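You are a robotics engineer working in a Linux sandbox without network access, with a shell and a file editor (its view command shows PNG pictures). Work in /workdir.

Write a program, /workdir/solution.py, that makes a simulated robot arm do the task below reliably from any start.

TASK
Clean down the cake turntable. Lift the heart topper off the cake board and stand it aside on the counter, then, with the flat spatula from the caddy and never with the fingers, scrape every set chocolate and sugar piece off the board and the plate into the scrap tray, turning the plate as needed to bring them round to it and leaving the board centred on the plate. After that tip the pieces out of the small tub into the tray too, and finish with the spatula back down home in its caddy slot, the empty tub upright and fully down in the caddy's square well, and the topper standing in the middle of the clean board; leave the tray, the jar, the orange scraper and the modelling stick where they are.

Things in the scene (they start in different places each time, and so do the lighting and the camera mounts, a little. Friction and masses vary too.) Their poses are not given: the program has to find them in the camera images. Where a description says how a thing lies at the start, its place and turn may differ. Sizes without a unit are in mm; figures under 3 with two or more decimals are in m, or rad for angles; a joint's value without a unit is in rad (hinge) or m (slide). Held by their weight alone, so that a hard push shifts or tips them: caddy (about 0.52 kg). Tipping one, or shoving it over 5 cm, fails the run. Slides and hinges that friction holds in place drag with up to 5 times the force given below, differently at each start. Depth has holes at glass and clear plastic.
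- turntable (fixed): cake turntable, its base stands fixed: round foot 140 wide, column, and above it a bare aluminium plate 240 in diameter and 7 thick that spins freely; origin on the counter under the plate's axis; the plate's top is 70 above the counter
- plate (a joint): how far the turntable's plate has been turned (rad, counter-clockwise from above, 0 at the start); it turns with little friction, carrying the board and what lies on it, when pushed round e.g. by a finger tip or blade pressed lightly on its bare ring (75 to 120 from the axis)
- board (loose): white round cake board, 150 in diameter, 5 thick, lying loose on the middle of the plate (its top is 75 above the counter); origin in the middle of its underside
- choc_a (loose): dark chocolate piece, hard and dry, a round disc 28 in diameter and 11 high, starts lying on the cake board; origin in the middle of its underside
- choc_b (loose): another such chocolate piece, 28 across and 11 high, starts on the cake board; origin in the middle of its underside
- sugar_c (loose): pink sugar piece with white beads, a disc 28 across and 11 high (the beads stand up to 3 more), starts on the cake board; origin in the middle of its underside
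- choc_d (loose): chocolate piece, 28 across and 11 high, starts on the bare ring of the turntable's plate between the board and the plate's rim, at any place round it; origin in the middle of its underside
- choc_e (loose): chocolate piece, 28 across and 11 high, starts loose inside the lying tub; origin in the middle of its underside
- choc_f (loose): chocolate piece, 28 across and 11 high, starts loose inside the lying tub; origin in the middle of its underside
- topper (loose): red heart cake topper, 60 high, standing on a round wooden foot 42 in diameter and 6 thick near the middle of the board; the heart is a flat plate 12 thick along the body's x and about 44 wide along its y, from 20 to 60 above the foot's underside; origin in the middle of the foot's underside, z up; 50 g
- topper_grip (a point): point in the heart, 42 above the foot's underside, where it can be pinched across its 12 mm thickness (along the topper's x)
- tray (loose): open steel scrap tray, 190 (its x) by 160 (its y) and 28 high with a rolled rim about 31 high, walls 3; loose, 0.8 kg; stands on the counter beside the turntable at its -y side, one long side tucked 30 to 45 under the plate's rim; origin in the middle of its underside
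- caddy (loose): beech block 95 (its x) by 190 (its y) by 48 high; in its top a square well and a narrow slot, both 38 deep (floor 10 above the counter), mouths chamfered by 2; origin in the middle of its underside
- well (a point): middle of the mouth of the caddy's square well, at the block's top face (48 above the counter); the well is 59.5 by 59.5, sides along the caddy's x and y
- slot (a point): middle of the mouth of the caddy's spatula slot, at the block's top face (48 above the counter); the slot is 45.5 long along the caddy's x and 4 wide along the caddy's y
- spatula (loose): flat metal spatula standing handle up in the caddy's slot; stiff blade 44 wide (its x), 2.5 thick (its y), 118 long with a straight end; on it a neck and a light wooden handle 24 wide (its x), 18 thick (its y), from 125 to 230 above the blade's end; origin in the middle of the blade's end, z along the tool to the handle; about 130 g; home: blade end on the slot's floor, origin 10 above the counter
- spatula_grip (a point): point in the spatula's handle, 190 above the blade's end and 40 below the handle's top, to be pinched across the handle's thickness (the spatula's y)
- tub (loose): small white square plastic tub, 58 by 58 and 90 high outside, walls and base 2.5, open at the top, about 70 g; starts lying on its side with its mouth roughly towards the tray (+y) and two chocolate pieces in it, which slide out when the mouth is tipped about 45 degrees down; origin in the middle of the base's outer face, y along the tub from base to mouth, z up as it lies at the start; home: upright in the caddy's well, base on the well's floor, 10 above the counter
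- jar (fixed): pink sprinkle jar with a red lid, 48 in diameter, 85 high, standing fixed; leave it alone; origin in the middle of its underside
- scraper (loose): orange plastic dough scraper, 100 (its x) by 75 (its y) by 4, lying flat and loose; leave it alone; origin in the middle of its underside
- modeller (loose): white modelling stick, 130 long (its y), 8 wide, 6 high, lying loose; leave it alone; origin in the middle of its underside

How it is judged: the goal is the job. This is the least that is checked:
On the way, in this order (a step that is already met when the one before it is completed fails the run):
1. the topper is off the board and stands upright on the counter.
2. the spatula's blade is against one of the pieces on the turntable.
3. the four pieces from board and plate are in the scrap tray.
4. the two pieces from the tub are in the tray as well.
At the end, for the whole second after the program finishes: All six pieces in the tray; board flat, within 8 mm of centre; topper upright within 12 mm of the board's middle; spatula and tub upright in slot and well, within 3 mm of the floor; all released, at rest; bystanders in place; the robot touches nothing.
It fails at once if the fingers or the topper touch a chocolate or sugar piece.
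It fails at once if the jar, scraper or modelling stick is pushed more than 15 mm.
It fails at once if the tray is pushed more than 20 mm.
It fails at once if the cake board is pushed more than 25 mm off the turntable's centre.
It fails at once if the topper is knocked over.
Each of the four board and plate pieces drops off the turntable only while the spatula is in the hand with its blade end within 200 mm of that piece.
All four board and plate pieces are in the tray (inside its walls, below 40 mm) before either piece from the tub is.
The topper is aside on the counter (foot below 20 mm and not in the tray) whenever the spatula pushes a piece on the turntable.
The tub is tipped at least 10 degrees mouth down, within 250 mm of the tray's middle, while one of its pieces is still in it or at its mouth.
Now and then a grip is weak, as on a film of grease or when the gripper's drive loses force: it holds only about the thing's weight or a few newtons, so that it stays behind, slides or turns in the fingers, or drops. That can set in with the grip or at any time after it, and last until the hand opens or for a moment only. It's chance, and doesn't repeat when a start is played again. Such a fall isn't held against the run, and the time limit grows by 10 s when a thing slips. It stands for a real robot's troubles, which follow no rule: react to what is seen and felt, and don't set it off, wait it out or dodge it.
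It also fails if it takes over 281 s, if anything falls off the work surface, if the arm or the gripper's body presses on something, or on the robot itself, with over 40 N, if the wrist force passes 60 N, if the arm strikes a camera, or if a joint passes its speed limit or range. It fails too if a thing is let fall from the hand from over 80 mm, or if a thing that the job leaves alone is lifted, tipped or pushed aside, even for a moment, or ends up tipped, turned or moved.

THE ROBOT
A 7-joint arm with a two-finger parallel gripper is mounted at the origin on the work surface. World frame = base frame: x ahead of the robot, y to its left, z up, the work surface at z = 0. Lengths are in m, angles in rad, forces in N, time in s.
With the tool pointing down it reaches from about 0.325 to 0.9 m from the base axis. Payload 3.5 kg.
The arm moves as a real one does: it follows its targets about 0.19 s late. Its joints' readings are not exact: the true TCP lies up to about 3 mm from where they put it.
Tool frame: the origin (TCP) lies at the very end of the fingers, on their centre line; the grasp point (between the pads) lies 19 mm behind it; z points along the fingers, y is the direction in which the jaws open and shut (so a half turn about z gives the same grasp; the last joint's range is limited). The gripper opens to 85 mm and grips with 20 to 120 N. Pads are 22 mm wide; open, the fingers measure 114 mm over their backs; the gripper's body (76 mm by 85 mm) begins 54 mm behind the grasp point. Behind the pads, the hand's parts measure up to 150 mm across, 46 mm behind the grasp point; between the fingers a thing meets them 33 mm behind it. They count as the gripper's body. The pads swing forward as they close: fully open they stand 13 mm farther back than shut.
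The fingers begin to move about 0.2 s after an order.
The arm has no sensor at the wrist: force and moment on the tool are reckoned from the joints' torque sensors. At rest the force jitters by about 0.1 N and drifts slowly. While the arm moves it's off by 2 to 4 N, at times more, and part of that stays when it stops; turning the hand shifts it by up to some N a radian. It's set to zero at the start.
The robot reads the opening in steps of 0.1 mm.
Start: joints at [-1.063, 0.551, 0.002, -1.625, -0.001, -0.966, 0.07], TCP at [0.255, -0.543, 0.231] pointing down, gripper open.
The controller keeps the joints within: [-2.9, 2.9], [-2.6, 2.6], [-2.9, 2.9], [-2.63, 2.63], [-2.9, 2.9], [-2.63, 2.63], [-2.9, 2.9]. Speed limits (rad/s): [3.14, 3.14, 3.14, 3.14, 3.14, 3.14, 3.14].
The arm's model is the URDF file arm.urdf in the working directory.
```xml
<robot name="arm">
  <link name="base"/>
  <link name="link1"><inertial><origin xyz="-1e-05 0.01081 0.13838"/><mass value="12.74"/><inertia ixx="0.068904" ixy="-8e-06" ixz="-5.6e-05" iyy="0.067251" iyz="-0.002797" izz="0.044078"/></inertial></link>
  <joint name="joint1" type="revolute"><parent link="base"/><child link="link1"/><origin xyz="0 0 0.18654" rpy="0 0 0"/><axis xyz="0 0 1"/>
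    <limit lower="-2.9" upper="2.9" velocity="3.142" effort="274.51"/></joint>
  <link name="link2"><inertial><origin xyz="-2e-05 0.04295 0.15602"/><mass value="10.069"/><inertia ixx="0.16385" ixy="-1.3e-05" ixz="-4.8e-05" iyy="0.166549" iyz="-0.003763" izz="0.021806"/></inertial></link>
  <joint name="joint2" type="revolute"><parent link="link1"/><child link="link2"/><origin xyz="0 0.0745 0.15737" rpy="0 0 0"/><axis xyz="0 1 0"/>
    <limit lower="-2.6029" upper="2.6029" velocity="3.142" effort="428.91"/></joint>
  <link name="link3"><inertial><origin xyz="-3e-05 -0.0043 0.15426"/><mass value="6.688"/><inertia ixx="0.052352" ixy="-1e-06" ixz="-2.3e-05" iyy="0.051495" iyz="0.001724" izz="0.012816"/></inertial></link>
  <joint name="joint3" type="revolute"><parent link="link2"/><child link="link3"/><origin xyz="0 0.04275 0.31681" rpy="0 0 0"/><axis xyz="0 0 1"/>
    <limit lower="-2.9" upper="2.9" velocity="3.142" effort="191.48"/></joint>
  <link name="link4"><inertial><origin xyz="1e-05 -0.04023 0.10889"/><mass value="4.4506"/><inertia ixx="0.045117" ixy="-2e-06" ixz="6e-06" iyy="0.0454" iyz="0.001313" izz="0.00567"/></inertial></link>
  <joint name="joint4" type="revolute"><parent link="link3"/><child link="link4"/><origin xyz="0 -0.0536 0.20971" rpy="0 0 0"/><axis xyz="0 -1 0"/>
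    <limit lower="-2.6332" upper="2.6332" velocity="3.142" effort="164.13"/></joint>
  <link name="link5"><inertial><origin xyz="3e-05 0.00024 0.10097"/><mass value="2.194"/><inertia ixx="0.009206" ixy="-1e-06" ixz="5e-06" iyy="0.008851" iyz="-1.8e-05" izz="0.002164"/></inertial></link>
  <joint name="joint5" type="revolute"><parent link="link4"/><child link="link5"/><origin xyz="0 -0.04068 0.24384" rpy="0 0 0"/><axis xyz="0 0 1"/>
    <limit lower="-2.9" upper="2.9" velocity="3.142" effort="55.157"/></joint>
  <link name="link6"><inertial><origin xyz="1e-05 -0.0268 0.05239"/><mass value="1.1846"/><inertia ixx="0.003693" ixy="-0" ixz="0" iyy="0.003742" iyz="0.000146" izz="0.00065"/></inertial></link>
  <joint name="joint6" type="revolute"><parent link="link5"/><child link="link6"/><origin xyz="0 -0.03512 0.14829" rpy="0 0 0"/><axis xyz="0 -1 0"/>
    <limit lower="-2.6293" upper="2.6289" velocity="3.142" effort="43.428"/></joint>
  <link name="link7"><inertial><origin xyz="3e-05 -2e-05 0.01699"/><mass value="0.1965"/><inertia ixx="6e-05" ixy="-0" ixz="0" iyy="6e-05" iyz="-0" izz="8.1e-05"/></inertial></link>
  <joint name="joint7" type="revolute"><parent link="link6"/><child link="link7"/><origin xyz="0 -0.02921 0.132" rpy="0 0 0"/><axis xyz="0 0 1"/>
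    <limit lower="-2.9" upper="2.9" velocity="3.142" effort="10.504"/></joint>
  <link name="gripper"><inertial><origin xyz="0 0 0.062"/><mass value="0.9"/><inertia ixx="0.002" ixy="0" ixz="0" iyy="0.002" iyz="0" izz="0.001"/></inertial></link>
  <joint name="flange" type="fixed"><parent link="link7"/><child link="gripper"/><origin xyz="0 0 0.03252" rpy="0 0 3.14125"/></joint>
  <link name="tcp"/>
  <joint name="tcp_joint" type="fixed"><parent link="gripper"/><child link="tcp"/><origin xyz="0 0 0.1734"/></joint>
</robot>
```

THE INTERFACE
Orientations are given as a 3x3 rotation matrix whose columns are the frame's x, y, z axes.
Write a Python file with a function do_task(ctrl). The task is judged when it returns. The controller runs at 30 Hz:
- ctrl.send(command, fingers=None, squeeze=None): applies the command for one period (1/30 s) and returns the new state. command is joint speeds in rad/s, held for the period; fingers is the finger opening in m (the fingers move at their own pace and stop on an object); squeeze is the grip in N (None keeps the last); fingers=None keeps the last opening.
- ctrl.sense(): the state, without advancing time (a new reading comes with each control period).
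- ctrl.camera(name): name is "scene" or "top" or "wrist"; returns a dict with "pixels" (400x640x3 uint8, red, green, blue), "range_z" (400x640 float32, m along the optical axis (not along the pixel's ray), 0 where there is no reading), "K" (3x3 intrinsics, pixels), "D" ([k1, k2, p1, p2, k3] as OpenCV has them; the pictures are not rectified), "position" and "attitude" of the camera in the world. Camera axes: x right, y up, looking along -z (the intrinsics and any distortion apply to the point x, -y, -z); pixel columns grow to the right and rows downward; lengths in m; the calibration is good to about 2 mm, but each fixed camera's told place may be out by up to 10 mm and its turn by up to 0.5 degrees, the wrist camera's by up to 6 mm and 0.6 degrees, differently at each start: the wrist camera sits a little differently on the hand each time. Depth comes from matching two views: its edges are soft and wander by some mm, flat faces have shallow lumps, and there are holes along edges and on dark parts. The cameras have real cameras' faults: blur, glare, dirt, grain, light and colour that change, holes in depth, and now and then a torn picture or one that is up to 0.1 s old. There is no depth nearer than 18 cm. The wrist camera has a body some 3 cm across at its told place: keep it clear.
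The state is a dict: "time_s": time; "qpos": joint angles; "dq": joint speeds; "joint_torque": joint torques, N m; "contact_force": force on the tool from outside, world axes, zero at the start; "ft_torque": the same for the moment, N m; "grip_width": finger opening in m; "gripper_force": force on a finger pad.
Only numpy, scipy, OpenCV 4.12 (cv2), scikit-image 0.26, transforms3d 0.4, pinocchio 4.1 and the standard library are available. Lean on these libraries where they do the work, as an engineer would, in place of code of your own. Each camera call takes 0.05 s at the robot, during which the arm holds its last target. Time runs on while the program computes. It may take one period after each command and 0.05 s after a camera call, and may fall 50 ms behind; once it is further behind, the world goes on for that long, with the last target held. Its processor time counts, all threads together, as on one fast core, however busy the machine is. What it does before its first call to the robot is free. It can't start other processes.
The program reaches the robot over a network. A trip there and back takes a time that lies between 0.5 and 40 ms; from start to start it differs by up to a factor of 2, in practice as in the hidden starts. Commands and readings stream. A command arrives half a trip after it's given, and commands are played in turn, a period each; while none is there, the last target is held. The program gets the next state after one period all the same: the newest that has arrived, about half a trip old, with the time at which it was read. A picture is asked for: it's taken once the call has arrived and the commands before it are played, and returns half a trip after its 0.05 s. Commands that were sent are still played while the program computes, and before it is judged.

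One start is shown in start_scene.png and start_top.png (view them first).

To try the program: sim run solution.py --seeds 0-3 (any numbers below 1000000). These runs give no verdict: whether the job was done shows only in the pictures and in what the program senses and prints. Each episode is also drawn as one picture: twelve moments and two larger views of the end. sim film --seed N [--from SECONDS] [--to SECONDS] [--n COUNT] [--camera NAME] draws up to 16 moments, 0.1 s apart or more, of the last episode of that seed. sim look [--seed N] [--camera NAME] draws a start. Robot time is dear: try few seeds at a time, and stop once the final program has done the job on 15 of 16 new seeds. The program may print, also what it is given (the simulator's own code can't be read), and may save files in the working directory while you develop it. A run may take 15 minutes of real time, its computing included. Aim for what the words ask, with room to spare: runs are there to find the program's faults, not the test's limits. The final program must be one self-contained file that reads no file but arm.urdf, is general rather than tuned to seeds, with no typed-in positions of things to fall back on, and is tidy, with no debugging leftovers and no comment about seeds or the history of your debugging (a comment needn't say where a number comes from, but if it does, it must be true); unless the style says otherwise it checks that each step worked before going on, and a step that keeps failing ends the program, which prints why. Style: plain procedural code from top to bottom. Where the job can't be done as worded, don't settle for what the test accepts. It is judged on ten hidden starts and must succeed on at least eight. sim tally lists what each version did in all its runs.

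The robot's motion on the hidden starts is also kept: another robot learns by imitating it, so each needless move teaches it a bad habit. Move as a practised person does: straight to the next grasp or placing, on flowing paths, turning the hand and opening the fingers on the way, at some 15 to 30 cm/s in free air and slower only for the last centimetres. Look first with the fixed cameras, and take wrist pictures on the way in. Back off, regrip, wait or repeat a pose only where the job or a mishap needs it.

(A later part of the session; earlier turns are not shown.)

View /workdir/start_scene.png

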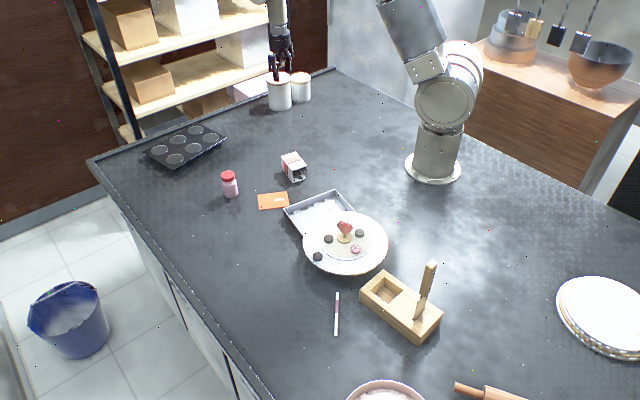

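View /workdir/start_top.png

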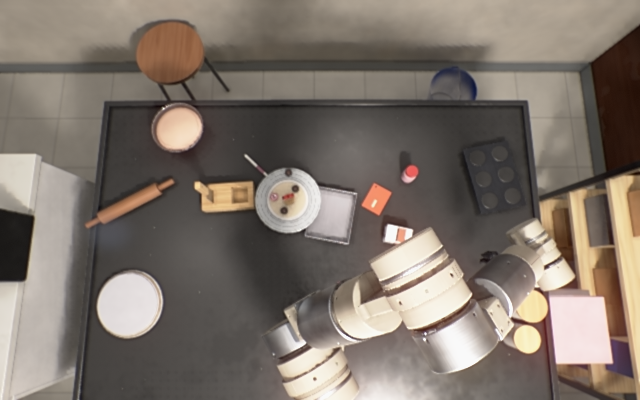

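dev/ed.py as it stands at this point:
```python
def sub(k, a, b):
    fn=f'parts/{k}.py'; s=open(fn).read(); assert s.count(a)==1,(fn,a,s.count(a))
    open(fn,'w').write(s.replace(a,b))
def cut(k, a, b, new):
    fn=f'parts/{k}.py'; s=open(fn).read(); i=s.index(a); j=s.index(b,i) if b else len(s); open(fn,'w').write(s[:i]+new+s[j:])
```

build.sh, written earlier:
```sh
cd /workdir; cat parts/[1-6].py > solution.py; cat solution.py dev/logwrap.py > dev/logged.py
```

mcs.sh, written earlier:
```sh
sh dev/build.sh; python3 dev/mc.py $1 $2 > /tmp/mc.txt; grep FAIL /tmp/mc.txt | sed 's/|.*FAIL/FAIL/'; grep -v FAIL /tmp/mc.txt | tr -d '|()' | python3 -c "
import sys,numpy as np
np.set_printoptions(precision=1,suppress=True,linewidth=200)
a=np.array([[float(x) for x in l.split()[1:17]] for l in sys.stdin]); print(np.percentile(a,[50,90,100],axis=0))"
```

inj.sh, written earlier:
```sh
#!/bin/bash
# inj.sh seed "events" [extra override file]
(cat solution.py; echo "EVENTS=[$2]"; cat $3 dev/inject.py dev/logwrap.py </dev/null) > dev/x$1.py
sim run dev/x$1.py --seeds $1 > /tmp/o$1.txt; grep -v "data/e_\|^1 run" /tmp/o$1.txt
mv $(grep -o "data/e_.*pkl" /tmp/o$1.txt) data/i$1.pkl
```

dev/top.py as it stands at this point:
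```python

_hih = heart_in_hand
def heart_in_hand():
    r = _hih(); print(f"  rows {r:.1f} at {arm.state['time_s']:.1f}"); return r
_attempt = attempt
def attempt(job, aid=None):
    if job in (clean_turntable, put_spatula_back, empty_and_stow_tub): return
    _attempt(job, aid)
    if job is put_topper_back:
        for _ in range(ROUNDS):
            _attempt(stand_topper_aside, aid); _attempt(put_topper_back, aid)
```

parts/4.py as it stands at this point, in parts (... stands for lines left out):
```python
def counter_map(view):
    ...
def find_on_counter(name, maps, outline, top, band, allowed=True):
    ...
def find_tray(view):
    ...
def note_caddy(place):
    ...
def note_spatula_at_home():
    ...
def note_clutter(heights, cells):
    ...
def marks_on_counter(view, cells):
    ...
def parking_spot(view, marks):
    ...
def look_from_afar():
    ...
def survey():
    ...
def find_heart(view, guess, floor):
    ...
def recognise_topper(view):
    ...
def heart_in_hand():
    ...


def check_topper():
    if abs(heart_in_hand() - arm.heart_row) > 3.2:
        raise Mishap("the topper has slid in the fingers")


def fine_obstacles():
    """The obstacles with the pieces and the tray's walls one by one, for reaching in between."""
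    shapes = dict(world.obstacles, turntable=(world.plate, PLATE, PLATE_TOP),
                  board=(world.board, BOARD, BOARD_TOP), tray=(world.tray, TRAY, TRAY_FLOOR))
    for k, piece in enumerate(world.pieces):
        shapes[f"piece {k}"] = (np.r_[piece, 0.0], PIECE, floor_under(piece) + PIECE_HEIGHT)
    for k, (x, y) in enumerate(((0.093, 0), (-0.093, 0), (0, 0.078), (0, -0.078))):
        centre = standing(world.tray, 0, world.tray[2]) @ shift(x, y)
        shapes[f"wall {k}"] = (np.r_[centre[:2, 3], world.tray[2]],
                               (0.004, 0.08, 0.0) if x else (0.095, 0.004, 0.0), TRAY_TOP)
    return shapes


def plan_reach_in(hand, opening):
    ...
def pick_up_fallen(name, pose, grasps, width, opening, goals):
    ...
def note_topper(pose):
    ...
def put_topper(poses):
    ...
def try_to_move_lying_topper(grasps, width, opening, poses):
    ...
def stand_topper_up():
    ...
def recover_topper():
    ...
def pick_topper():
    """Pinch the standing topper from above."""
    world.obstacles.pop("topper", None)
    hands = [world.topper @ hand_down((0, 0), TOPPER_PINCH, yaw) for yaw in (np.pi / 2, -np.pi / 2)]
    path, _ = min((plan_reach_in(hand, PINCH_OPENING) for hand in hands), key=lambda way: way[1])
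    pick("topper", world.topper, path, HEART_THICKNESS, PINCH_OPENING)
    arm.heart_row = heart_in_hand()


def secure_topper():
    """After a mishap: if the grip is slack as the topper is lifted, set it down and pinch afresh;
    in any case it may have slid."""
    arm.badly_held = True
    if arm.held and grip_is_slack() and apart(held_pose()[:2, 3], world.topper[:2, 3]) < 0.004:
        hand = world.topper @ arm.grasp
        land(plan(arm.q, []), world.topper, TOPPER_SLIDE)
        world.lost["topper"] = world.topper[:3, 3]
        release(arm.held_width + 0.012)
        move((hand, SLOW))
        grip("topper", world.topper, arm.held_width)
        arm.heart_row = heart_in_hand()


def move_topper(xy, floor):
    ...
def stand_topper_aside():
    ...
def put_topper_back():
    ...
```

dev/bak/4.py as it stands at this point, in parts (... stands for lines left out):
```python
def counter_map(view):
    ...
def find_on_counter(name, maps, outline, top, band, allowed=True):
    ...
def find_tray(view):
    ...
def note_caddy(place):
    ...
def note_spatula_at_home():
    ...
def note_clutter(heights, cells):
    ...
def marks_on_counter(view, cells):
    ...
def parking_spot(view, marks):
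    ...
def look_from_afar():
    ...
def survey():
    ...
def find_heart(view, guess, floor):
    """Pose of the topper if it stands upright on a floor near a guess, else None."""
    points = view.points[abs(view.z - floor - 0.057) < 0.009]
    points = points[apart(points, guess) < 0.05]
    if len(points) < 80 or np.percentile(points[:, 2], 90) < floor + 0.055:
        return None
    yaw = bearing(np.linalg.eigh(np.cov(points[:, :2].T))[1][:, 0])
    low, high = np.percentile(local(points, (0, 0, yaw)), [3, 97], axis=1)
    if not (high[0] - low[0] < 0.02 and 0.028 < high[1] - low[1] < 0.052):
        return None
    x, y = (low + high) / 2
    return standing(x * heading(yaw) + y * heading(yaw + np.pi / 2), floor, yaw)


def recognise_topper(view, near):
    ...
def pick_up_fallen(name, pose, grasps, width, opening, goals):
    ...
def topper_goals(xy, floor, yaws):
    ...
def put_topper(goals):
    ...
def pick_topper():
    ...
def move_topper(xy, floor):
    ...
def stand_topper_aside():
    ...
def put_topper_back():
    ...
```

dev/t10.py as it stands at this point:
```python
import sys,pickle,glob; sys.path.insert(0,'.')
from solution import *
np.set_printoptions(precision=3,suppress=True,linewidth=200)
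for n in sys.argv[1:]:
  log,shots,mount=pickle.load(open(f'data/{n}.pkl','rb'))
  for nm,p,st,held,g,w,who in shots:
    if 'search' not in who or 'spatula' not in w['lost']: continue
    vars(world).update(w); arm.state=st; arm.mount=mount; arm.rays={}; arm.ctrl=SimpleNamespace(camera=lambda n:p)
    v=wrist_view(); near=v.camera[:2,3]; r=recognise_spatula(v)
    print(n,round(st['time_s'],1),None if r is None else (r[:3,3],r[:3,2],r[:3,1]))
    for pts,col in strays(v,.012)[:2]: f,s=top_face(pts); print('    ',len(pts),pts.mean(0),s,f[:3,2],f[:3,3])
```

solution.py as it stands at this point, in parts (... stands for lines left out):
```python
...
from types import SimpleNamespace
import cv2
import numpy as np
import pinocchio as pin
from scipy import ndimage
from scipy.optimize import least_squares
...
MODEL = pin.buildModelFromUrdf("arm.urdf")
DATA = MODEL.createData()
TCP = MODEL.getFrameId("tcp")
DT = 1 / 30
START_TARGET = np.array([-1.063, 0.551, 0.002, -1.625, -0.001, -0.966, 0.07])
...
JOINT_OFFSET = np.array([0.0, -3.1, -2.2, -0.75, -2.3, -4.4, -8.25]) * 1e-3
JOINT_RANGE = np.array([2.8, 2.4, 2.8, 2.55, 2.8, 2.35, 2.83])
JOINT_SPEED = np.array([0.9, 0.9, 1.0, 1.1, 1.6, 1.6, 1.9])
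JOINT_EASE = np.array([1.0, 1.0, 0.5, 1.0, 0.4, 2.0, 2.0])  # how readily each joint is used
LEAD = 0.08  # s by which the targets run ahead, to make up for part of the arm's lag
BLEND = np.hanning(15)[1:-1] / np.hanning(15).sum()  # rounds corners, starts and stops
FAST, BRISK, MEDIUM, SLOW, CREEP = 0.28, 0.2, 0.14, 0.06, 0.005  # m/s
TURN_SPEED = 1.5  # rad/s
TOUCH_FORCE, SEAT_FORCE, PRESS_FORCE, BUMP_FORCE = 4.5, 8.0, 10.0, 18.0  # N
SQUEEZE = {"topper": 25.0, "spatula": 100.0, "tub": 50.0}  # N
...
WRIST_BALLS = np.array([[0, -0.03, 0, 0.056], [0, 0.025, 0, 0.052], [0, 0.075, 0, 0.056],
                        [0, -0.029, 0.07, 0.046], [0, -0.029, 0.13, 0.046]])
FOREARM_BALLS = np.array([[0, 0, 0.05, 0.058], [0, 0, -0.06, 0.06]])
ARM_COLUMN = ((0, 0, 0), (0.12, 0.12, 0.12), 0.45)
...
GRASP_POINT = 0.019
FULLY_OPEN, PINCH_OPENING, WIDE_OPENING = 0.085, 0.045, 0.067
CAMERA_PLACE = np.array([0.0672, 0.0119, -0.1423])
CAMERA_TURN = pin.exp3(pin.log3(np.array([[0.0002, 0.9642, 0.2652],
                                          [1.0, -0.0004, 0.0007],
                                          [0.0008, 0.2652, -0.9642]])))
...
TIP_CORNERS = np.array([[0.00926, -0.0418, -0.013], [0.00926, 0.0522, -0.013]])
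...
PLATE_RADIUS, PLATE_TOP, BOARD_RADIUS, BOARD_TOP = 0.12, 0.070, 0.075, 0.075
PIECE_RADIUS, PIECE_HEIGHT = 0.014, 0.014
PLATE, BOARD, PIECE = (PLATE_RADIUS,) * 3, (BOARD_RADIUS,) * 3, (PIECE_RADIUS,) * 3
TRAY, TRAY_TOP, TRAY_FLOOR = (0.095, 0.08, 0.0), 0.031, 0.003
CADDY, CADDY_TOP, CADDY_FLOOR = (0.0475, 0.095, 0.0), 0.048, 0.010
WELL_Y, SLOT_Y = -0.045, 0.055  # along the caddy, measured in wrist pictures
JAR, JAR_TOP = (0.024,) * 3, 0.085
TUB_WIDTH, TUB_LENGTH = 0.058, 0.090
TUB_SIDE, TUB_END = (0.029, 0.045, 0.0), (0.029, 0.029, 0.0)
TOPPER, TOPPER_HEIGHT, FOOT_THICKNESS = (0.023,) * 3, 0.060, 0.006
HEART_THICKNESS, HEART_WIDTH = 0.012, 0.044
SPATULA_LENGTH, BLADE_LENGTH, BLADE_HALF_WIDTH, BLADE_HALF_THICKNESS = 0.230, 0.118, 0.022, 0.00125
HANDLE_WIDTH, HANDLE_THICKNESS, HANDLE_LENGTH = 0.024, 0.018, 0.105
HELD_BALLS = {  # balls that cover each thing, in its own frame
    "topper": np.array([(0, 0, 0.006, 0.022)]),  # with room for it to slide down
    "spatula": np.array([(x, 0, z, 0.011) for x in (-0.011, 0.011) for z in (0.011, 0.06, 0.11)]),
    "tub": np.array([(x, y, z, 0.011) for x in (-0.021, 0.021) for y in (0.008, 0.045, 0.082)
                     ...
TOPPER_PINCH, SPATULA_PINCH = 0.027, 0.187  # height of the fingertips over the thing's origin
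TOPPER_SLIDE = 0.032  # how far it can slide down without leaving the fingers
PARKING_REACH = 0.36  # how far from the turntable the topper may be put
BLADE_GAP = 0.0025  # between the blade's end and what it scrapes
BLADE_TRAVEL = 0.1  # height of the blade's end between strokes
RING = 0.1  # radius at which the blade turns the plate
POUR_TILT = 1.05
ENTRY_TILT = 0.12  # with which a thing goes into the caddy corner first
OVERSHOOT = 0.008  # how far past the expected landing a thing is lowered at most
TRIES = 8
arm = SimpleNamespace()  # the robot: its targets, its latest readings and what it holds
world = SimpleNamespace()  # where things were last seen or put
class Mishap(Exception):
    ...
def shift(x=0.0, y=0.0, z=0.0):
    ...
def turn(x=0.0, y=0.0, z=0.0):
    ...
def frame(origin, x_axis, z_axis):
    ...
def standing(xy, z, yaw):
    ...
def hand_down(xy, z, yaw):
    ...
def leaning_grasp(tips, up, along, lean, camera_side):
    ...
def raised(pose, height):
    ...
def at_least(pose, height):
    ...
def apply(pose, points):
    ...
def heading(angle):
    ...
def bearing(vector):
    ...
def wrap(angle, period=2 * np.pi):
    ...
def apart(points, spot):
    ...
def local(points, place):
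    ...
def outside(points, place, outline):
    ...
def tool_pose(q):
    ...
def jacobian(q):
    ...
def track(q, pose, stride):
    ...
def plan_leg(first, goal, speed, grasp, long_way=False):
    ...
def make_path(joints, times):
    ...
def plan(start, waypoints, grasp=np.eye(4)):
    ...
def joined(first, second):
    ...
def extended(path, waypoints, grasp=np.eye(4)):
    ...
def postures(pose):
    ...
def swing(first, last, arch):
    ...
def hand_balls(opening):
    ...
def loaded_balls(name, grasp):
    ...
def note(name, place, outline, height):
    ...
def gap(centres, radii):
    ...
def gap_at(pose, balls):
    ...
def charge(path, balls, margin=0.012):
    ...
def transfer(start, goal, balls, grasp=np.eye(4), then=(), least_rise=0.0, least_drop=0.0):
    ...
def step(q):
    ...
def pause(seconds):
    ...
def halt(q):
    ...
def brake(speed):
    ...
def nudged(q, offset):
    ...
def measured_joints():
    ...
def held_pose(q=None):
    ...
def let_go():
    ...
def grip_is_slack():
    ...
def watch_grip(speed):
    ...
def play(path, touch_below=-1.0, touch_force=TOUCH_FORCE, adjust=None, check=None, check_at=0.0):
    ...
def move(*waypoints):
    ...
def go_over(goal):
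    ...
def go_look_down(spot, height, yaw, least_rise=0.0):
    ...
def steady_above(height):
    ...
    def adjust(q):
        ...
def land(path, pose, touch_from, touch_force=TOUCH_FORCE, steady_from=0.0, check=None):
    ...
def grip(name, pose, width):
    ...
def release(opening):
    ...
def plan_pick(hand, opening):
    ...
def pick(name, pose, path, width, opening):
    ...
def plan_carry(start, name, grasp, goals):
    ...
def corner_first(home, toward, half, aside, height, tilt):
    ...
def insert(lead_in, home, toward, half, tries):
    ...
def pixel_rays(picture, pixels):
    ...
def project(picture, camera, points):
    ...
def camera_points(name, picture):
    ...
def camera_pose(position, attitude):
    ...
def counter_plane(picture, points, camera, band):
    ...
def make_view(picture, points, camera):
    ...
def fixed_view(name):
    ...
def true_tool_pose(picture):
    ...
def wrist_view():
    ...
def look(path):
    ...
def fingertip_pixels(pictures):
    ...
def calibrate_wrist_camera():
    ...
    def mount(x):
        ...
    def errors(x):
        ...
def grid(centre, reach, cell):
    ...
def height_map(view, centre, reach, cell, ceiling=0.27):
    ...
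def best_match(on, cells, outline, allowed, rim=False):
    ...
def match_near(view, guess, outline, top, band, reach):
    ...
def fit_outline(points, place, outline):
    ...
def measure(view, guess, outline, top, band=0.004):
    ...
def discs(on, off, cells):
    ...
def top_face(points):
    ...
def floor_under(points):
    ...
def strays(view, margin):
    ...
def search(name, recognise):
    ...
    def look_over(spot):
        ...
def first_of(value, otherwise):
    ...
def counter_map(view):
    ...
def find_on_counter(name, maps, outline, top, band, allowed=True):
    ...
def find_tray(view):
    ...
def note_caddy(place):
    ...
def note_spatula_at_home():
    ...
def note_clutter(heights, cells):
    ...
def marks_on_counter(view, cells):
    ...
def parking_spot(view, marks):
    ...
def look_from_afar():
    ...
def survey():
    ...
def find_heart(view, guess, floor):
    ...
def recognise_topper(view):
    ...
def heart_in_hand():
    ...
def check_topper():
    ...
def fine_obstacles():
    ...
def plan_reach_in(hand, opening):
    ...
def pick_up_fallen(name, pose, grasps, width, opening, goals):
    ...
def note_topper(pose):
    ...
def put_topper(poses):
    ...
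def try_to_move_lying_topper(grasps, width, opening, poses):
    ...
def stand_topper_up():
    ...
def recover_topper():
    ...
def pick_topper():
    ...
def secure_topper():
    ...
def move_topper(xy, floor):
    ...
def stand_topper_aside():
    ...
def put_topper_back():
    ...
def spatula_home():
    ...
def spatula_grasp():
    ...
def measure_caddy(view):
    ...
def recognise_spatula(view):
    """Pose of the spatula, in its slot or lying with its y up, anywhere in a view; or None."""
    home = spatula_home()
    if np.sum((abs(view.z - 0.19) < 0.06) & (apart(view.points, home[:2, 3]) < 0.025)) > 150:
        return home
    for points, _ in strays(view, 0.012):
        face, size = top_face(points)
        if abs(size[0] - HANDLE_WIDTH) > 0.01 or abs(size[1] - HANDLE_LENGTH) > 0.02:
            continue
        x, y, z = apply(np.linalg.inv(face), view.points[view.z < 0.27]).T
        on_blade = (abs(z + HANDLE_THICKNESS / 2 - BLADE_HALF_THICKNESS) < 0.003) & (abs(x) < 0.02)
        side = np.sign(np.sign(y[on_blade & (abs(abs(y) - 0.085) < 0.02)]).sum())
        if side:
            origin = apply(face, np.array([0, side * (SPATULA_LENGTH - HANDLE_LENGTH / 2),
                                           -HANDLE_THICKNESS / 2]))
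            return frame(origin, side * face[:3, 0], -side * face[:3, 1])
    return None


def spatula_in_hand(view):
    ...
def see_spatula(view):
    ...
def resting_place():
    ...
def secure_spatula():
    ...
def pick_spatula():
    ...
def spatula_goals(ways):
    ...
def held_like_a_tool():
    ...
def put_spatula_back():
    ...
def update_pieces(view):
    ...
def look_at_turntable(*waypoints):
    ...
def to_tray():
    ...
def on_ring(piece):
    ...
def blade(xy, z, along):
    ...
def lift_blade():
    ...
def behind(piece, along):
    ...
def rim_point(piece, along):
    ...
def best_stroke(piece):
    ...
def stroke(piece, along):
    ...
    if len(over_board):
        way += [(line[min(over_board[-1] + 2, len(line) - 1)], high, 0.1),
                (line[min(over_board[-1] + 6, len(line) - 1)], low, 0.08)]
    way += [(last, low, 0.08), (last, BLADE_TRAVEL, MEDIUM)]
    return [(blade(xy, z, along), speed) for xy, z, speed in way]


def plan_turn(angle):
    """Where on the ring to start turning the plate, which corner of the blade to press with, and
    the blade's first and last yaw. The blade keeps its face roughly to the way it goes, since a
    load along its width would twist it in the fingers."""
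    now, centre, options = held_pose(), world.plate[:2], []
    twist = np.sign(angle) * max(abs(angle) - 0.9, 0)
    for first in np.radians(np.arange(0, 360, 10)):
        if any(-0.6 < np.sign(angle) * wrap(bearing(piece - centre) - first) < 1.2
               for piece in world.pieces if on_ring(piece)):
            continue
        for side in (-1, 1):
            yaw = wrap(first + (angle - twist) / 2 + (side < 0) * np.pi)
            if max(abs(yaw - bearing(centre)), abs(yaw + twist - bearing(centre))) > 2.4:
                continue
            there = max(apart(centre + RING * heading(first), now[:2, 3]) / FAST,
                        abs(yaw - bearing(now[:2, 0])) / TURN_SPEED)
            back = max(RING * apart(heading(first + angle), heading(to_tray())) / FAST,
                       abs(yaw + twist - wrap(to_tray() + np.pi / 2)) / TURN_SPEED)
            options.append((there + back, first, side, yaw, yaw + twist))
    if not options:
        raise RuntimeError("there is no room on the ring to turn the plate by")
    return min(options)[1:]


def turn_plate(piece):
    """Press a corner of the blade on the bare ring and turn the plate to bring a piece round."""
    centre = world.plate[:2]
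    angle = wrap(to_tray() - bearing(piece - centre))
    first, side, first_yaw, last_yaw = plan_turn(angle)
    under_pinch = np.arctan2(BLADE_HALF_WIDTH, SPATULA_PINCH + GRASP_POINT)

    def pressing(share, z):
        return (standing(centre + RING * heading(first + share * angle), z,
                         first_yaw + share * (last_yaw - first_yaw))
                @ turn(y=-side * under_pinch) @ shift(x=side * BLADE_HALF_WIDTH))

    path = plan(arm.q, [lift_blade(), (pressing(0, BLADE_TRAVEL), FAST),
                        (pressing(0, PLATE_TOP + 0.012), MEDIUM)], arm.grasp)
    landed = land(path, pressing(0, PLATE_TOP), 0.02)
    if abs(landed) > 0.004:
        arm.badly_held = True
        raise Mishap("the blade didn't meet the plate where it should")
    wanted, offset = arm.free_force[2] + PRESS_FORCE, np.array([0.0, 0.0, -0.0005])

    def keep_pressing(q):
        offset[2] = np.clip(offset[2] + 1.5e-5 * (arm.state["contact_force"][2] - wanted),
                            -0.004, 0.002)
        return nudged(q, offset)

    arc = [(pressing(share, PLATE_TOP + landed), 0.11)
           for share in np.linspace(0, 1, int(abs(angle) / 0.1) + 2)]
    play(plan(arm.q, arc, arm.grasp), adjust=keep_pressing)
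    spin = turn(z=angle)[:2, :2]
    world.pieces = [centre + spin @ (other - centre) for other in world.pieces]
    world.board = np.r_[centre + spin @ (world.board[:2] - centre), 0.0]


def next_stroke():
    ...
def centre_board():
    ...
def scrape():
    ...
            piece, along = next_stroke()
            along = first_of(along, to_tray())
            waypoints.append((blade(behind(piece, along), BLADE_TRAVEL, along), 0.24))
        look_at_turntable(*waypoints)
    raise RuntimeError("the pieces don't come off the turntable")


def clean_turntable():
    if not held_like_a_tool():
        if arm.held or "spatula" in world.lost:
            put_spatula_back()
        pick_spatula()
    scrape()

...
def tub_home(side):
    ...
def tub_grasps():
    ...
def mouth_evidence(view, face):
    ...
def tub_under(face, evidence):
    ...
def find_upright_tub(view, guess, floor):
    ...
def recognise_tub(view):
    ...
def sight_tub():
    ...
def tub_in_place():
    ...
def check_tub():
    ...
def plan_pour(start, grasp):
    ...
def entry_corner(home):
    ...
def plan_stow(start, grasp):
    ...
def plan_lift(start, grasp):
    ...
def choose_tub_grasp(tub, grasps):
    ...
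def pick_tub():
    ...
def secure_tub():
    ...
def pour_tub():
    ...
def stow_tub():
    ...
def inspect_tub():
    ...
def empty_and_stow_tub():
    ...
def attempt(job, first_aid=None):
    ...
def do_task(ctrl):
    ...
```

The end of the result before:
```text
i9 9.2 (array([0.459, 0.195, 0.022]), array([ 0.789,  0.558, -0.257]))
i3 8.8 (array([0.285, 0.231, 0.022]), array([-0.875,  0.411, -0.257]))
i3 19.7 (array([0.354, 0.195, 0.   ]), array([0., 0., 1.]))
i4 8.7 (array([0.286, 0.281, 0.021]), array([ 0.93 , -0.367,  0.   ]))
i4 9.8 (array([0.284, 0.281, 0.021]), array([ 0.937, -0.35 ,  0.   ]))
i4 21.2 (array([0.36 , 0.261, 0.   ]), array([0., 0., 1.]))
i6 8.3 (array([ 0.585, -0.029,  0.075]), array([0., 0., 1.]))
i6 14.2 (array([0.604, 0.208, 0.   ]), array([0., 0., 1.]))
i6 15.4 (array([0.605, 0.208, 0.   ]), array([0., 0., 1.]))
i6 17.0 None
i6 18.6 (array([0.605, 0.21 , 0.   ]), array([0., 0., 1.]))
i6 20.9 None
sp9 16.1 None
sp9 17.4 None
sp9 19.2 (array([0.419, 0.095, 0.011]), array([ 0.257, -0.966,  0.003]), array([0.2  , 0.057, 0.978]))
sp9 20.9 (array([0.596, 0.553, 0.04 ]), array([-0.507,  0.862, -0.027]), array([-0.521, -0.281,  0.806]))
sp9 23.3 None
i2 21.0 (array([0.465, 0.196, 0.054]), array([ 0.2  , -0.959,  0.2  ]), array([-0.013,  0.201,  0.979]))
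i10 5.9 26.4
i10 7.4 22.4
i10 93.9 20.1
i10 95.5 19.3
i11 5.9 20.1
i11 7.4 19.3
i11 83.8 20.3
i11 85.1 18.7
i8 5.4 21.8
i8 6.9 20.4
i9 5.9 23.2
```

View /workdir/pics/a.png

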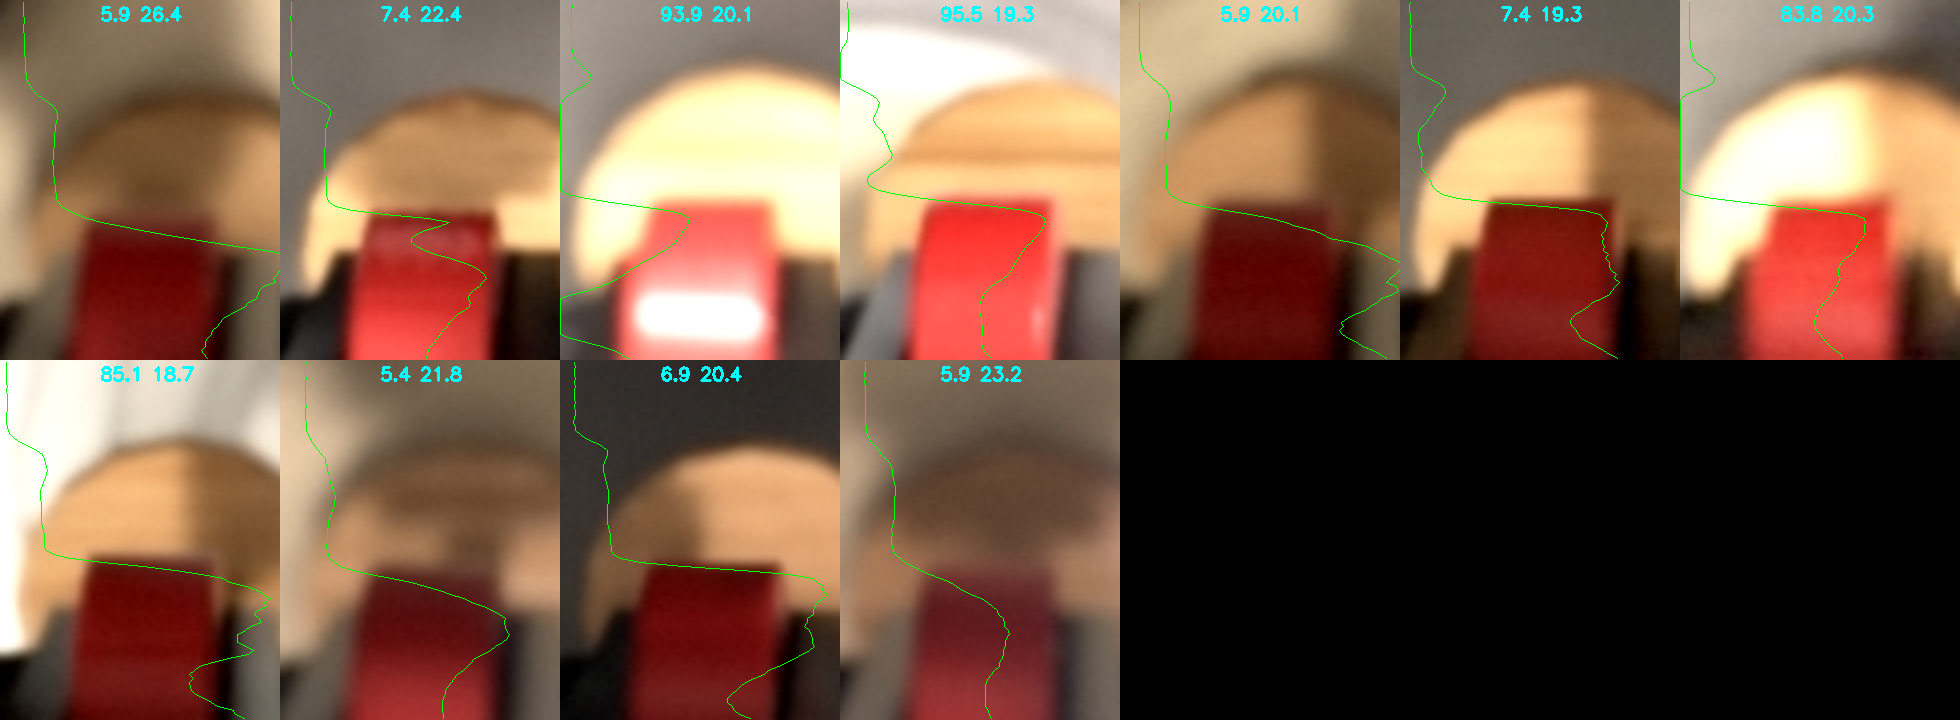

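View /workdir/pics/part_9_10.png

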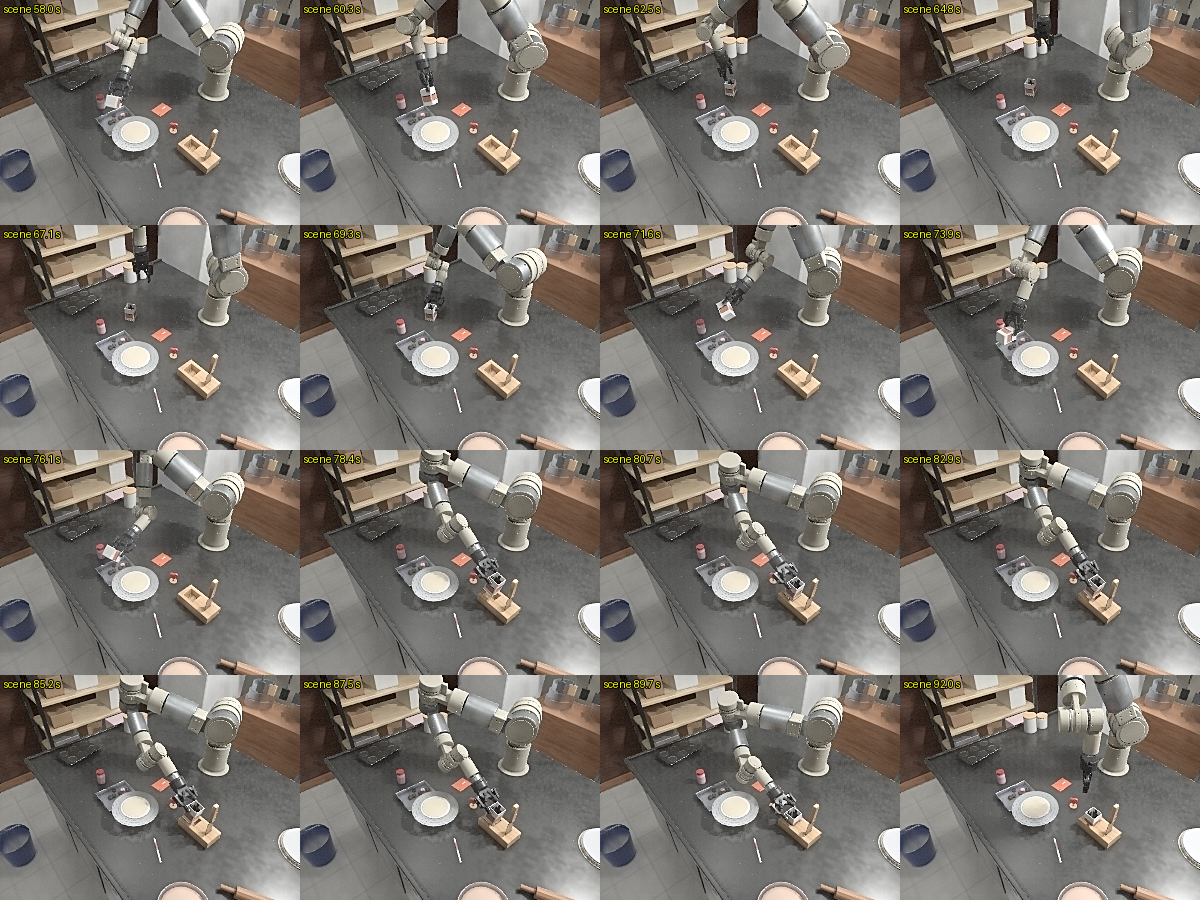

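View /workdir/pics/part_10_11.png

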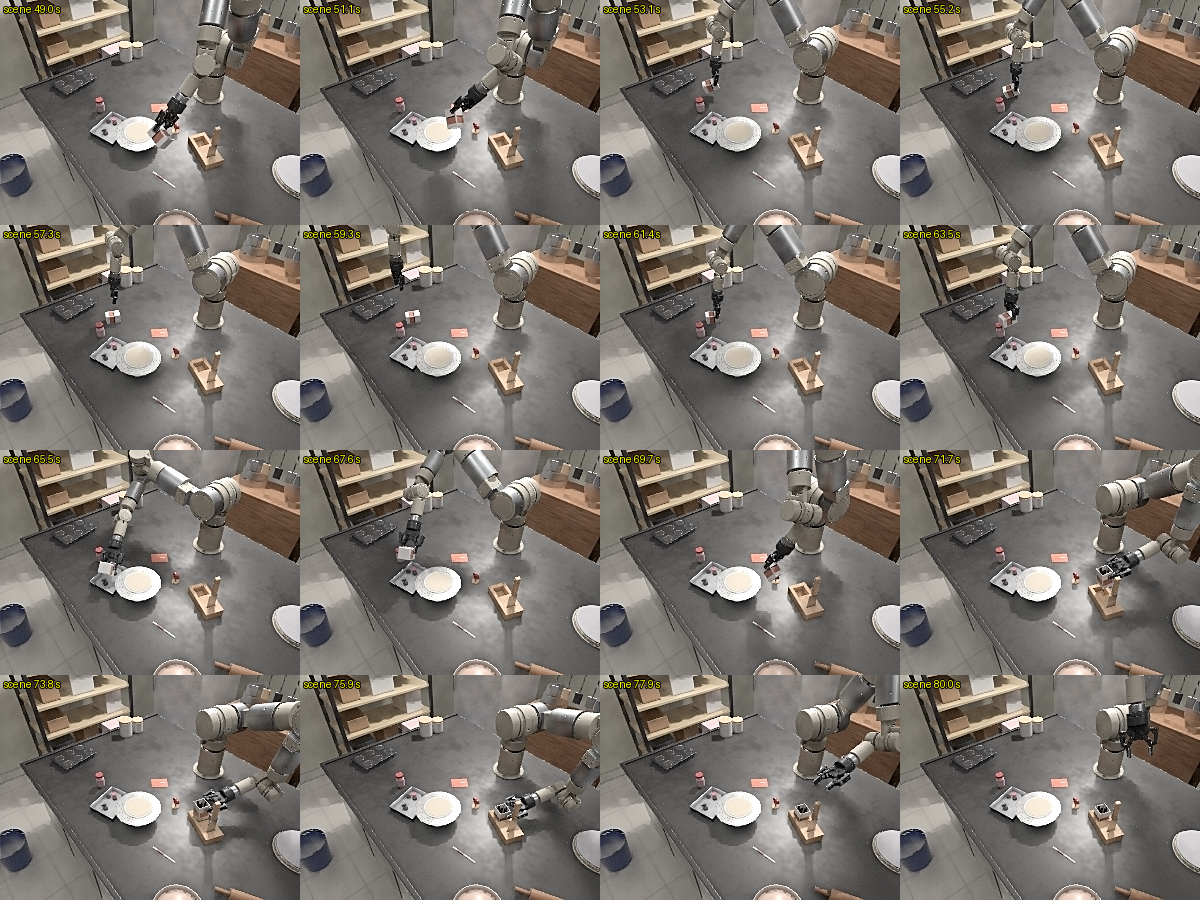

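```bash
cd /workdir && python3 - <<'E'
import sys; sys.path.insert(0,'dev')
from ed import *
cut(4,'def heart_in_hand','def fine_obstacles','''def heart_rise():
    """Pixels by which the wrist camera sees the pinched heart's edge higher than expected; about
    one more for each mm that it slides down."""
    picture = arm.ctrl.camera("wrist")
    u, v = project(picture, arm.mount, np.array([[HEART_WIDTH / 2, 0, -0.02]]))[0].astype(int)
    green = picture["pixels"][v - 22:v + 18, u - 8:u + 8, 1].mean(axis=1)
    drop = green[:-4] - green[4:]
    return np.average(20 - np.arange(len(drop)), weights=np.maximum(drop - 0.6 * drop.max(), 1e-9))


def remember_pinch():
    arm.heart_rise = max(heart_rise(), -1.0)  # a blurred edge looks lower than it is


def check_topper():
    if heart_rise() > arm.heart_rise + 3.2:
        raise Mishap("the topper has slid in the fingers")


''')
s=open('parts/4.py').read().replace('arm.heart_row = heart_in_hand()','remember_pinch()'); open('parts/4.py','w').write(s)
cut(5,'        on_blade = (abs(z','    return None\n\n\ndef spatula_in_hand','''        on_blade = abs(z + HANDLE_THICKNESS / 2 - BLADE_HALF_THICKNESS) < 0.004
        for side in (1, -1):
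            footprint = (abs(x) < 0.018) & (abs(side * y - 0.1) < 0.03)
            if footprint.sum() > 200 and on_blade[footprint].mean() > 0.6:
                origin = np.array([0, side * (SPATULA_LENGTH - HANDLE_LENGTH / 2),
                                   -HANDLE_THICKNESS / 2])
                return frame(apply(face, origin), side * face[:3, 0], -side * face[:3, 1])
''')
E
sed -i 's/heart_in_hand/heart_rise/g' dev/mc.py dev/top.py dev/t9.py; sh dev/build.sh; python3 dev/t10.py sp9 i2 | grep -v "^  "; python3 - <<'E'
import pickle,numpy as np
for n in ['r%d'%k for k in range(8)]+['i8','i9','i10','i11']:
    log,shots,m=pickle.load(open(f'data/{n}.pkl','rb')); b=[np.round(1e3*(s[5]['board']-s[5]['plate'])[:2],1) for s in shots if s[5].get('board') is not None]; print(n,b[0],b[-1])
E
cat > dev/cb.py <<'E'

_scrape = scrape
def scrape():
    _scrape()
    true = world.plate.copy()
    for d in ((0.008, 0.006),):
        world.board = true - np.r_[0.0008 * np.array(d) / 0.01, 0]; world.plate = true + np.r_[d, 0]
        centre_board(); world.plate = true
        print('board', world.board - true)
        _scrape(); print('board', world.board - true, measure(wrist_view(), true, BOARD, BOARD_TOP + 0.0055, 0.008) - true)
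    raise RuntimeError('enough')
E
dev/inj.sh 12 "('spatula',1,1.1,.004,.25)" dev/cb.py
```

```text
sp9 16.1 None
sp9 17.4 None
sp9 19.2 (array([0.419, 0.095, 0.011]), array([ 0.257, -0.966,  0.003]), array([0.2  , 0.057, 0.978]))
sp9 20.9 None
sp9 23.3 None
i2 21.0 (array([0.465, 0.196, 0.054]), array([ 0.2  , -0.959,  0.2  ]), array([-0.013,  0.201,  0.979]))
r0 [ 0.3 -0. ] [-0.2  0.2]
r1 [-1.  -0.3] [-0.1 -1.1]
r2 [-1.8 -2.1] [-2.6  0.9]
r3 [-1.8  0.4] [1.8 0.1]
r4 [-2.   0.4] [-1.  -1.8]
r5 [-2.2 -2.4] [0.3 3.3]
r6 [-1.2  0. ] [ 0.6 -1.1]
r7 [1.4 0.4] [1.4 0.4]
i8 [-1.4 -1.6] [-0.2  1.4]
i9 [ 1.6 -1.7] [ 1.6 -1.7]
i10 [ 0.9 -0.6] [0.2 1.1]
i11 [-2.2  1.1] [-2.2  1.1]
seed 12: ran (58.63 s, 1.36 s of it while the program computed)
  peaks (forces smoothed over 0.04 s; joint_speed as a share of its limit): {'wrist_N': 10.75, 'joint_speed': 0.57}
  printed:
    inject ('spatula', 1, 1.1, 0.004, 0.25) at 14.8 [0.566 0.286 0.117]
    At 15.2 s the grip on the spatula went slack.
    At 15.5 s the spatula slipped out of the fingers.
    board [0.008 0.006 0.   ]
    board [0. 0. 0.] [ 1.35835302e-03  2.02892854e-03 -2.28043335e-06]
    Stopped: enough.
seed 12 drawn, picture: /workdir/pics/film_62_12.png
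```

```bash
cd /workdir && python3 - <<'E'
import pickle,numpy as np
for n in ['r%d'%k for k in range(8)]+['i8','i9','i10','i11','i12']:
    log,shots,m=pickle.load(open(f'data/{n}.pkl','rb')); b=[len(s[5]['pieces']) for s in shots if s[3]=='spatula']; print(n,b)
E
python3 - <<'E'
import sys; sys.path.insert(0,'dev')
from ed import *
cut(5,'def plan_turn','    path = plan(arm.q, [lift_blade(), (pressing','''def plan_turn(piece):
    """The angle that brings a piece round to the tray, and a function that gives the spatula's
    pose from the share of the turn and the height of the corner that presses on the ring. The
    blade keeps its face roughly to the way it goes: a load along its width would twist it."""
    now, centre, options = held_pose(), world.plate[:2], []
    angle = wrap(to_tray() - bearing(piece - centre))
    twist = np.sign(angle) * max(abs(angle) - 0.9, 0)
    for first in np.radians(np.arange(0, 360, 10)):
        if any(-0.6 < np.sign(angle) * wrap(bearing(other - centre) - first) < 1.2
               for other in world.pieces if on_ring(other)):
            continue
        for side in (-1, 1):
            yaw = wrap(first + (angle - twist) / 2 + (side < 0) * np.pi)
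            if max(abs(yaw - bearing(centre)), abs(yaw + twist - bearing(centre))) > 2.4:
                continue
            there = max(apart(centre + RING * heading(first), now[:2, 3]) / FAST,
                        abs(yaw - bearing(now[:2, 0])) / TURN_SPEED)
            back = max(RING * apart(heading(first + angle), heading(to_tray())) / FAST,
                       abs(yaw + twist - wrap(to_tray() + np.pi / 2)) / TURN_SPEED)
            options.append((there + 0.8 * back, first, side, yaw))
    if not options:
        raise RuntimeError("there is no room on the ring to turn the plate by")
    _, first, side, yaw = min(options)
    under_pinch = np.arctan2(BLADE_HALF_WIDTH, SPATULA_PINCH + GRASP_POINT)

    def pressing(share, z):
        return (standing(centre + RING * heading(first + share * angle), z, yaw + share * twist)
                @ turn(y=-side * under_pinch) @ shift(x=side * BLADE_HALF_WIDTH))
    return angle, pressing


def turn_plate(piece):
    """Press a corner of the blade on the bare ring and turn the plate to bring a piece round."""
    angle, pressing = plan_turn(piece)
''')
sub(5,'    spin = turn(z=angle)[:2, :2]\n','    centre, spin = world.plate[:2], turn(z=angle)[:2, :2]\n')
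cut(5,'def scrape','def clean_turntable','''def over_next_start(height):
    """Waypoint above where the blade is needed next."""
    piece, along = next_stroke()
    if along is None:
        return plan_turn(piece)[1](0, height), FAST
    return blade(behind(piece, along), height, along), 0.24


def scrape():
    """Clear board and plate, looking again on the way down to each turn and stroke. The first
    approach is high enough for a spatula that has slid down unnoticed."""
    high = BLADE_TRAVEL + 0.025
    overview = blade(world.plate[:2] - (0.06, 0.0), high, to_tray()), FAST
    look_at_turntable((at_least(held_pose(), high - 0.01), BRISK),
                      over_next_start(high) if len(world.pieces) == 4 else overview)
    for _ in range(20):
        if not world.pieces and apart(world.board, world.plate) < 0.0055:
            note("turntable", world.plate, PLATE, BOARD_TOP)
            return
        if not world.pieces:
            centre_board()
            continue
        piece, along = next_stroke()
        if along is None:
            turn_plate(piece)
        waypoints = [lift_blade()]
        if along is not None and apart(held_pose()[:2, 3], behind(piece, along)) < 0.04:
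            waypoints = stroke(piece, along)
            world.pieces = [other for other in world.pieces if other is not piece]
            world.drops.append(rim_point(piece, along))
        if world.pieces:
            waypoints.append(over_next_start(BLADE_TRAVEL))
        look_at_turntable(*waypoints)
    raise RuntimeError("the pieces don't come off the turntable")


''')
E
sh dev/mcs.sh 0 300
```

```text
r0 [4, 4, 3, 2, 1, 0]
r1 [4, 4, 3, 2, 1, 0, 0]
r2 [4, 4, 3, 2, 1, 0]
r3 [4, 4, 3, 2, 1, 0]
r4 [4, 4, 3, 2, 1, 0]
r5 [4, 4, 3, 2, 1, 0]
r6 [4, 4, 3, 2, 1, 0]
r7 [4, 4, 4, 4, 3, 2, 1, 0]
i8 [4, 4, 4, 3, 2, 1, 0]
i9 []
i10 [4, 4, 4, 4, 3, 2, 1, 0]
i11 [4, 4, 4, 3, 2, 1, 0]
i12 [4, 4, 4, 4, 3, 2, 1, 0, 0, 0, 0, 0]
238 FAIL pick_tub no grasp of the tub lets the arm both empty and stow it q [ 0.6   0.43  0.02 -1.96 -0.01 -0.75  0.66] tub [ 0.51 -0.43  1.71] cad [ 0.42  0.2  -0.03] tt [0.65 0.06 0.  ] jar [ 0.69 -0.32  0.  ] park [0.45 0.  ]
[[ 3.8  0.1 19.6  0.   3.7  0.   4.7  0.4  3.4  0.   5.8  0.1  2.2  0.1  5.3  0.1]
 [ 4.1  0.1 21.8  0.   4.1  0.   5.2  0.7  4.7  0.   6.5  0.2  3.   0.5  5.9  0.1]
 [ 4.3  0.2 27.7  0.1  4.5  0.   9.   1.8  6.2  0.1  8.6  0.3  5.   0.6  6.6  0.2]]
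```

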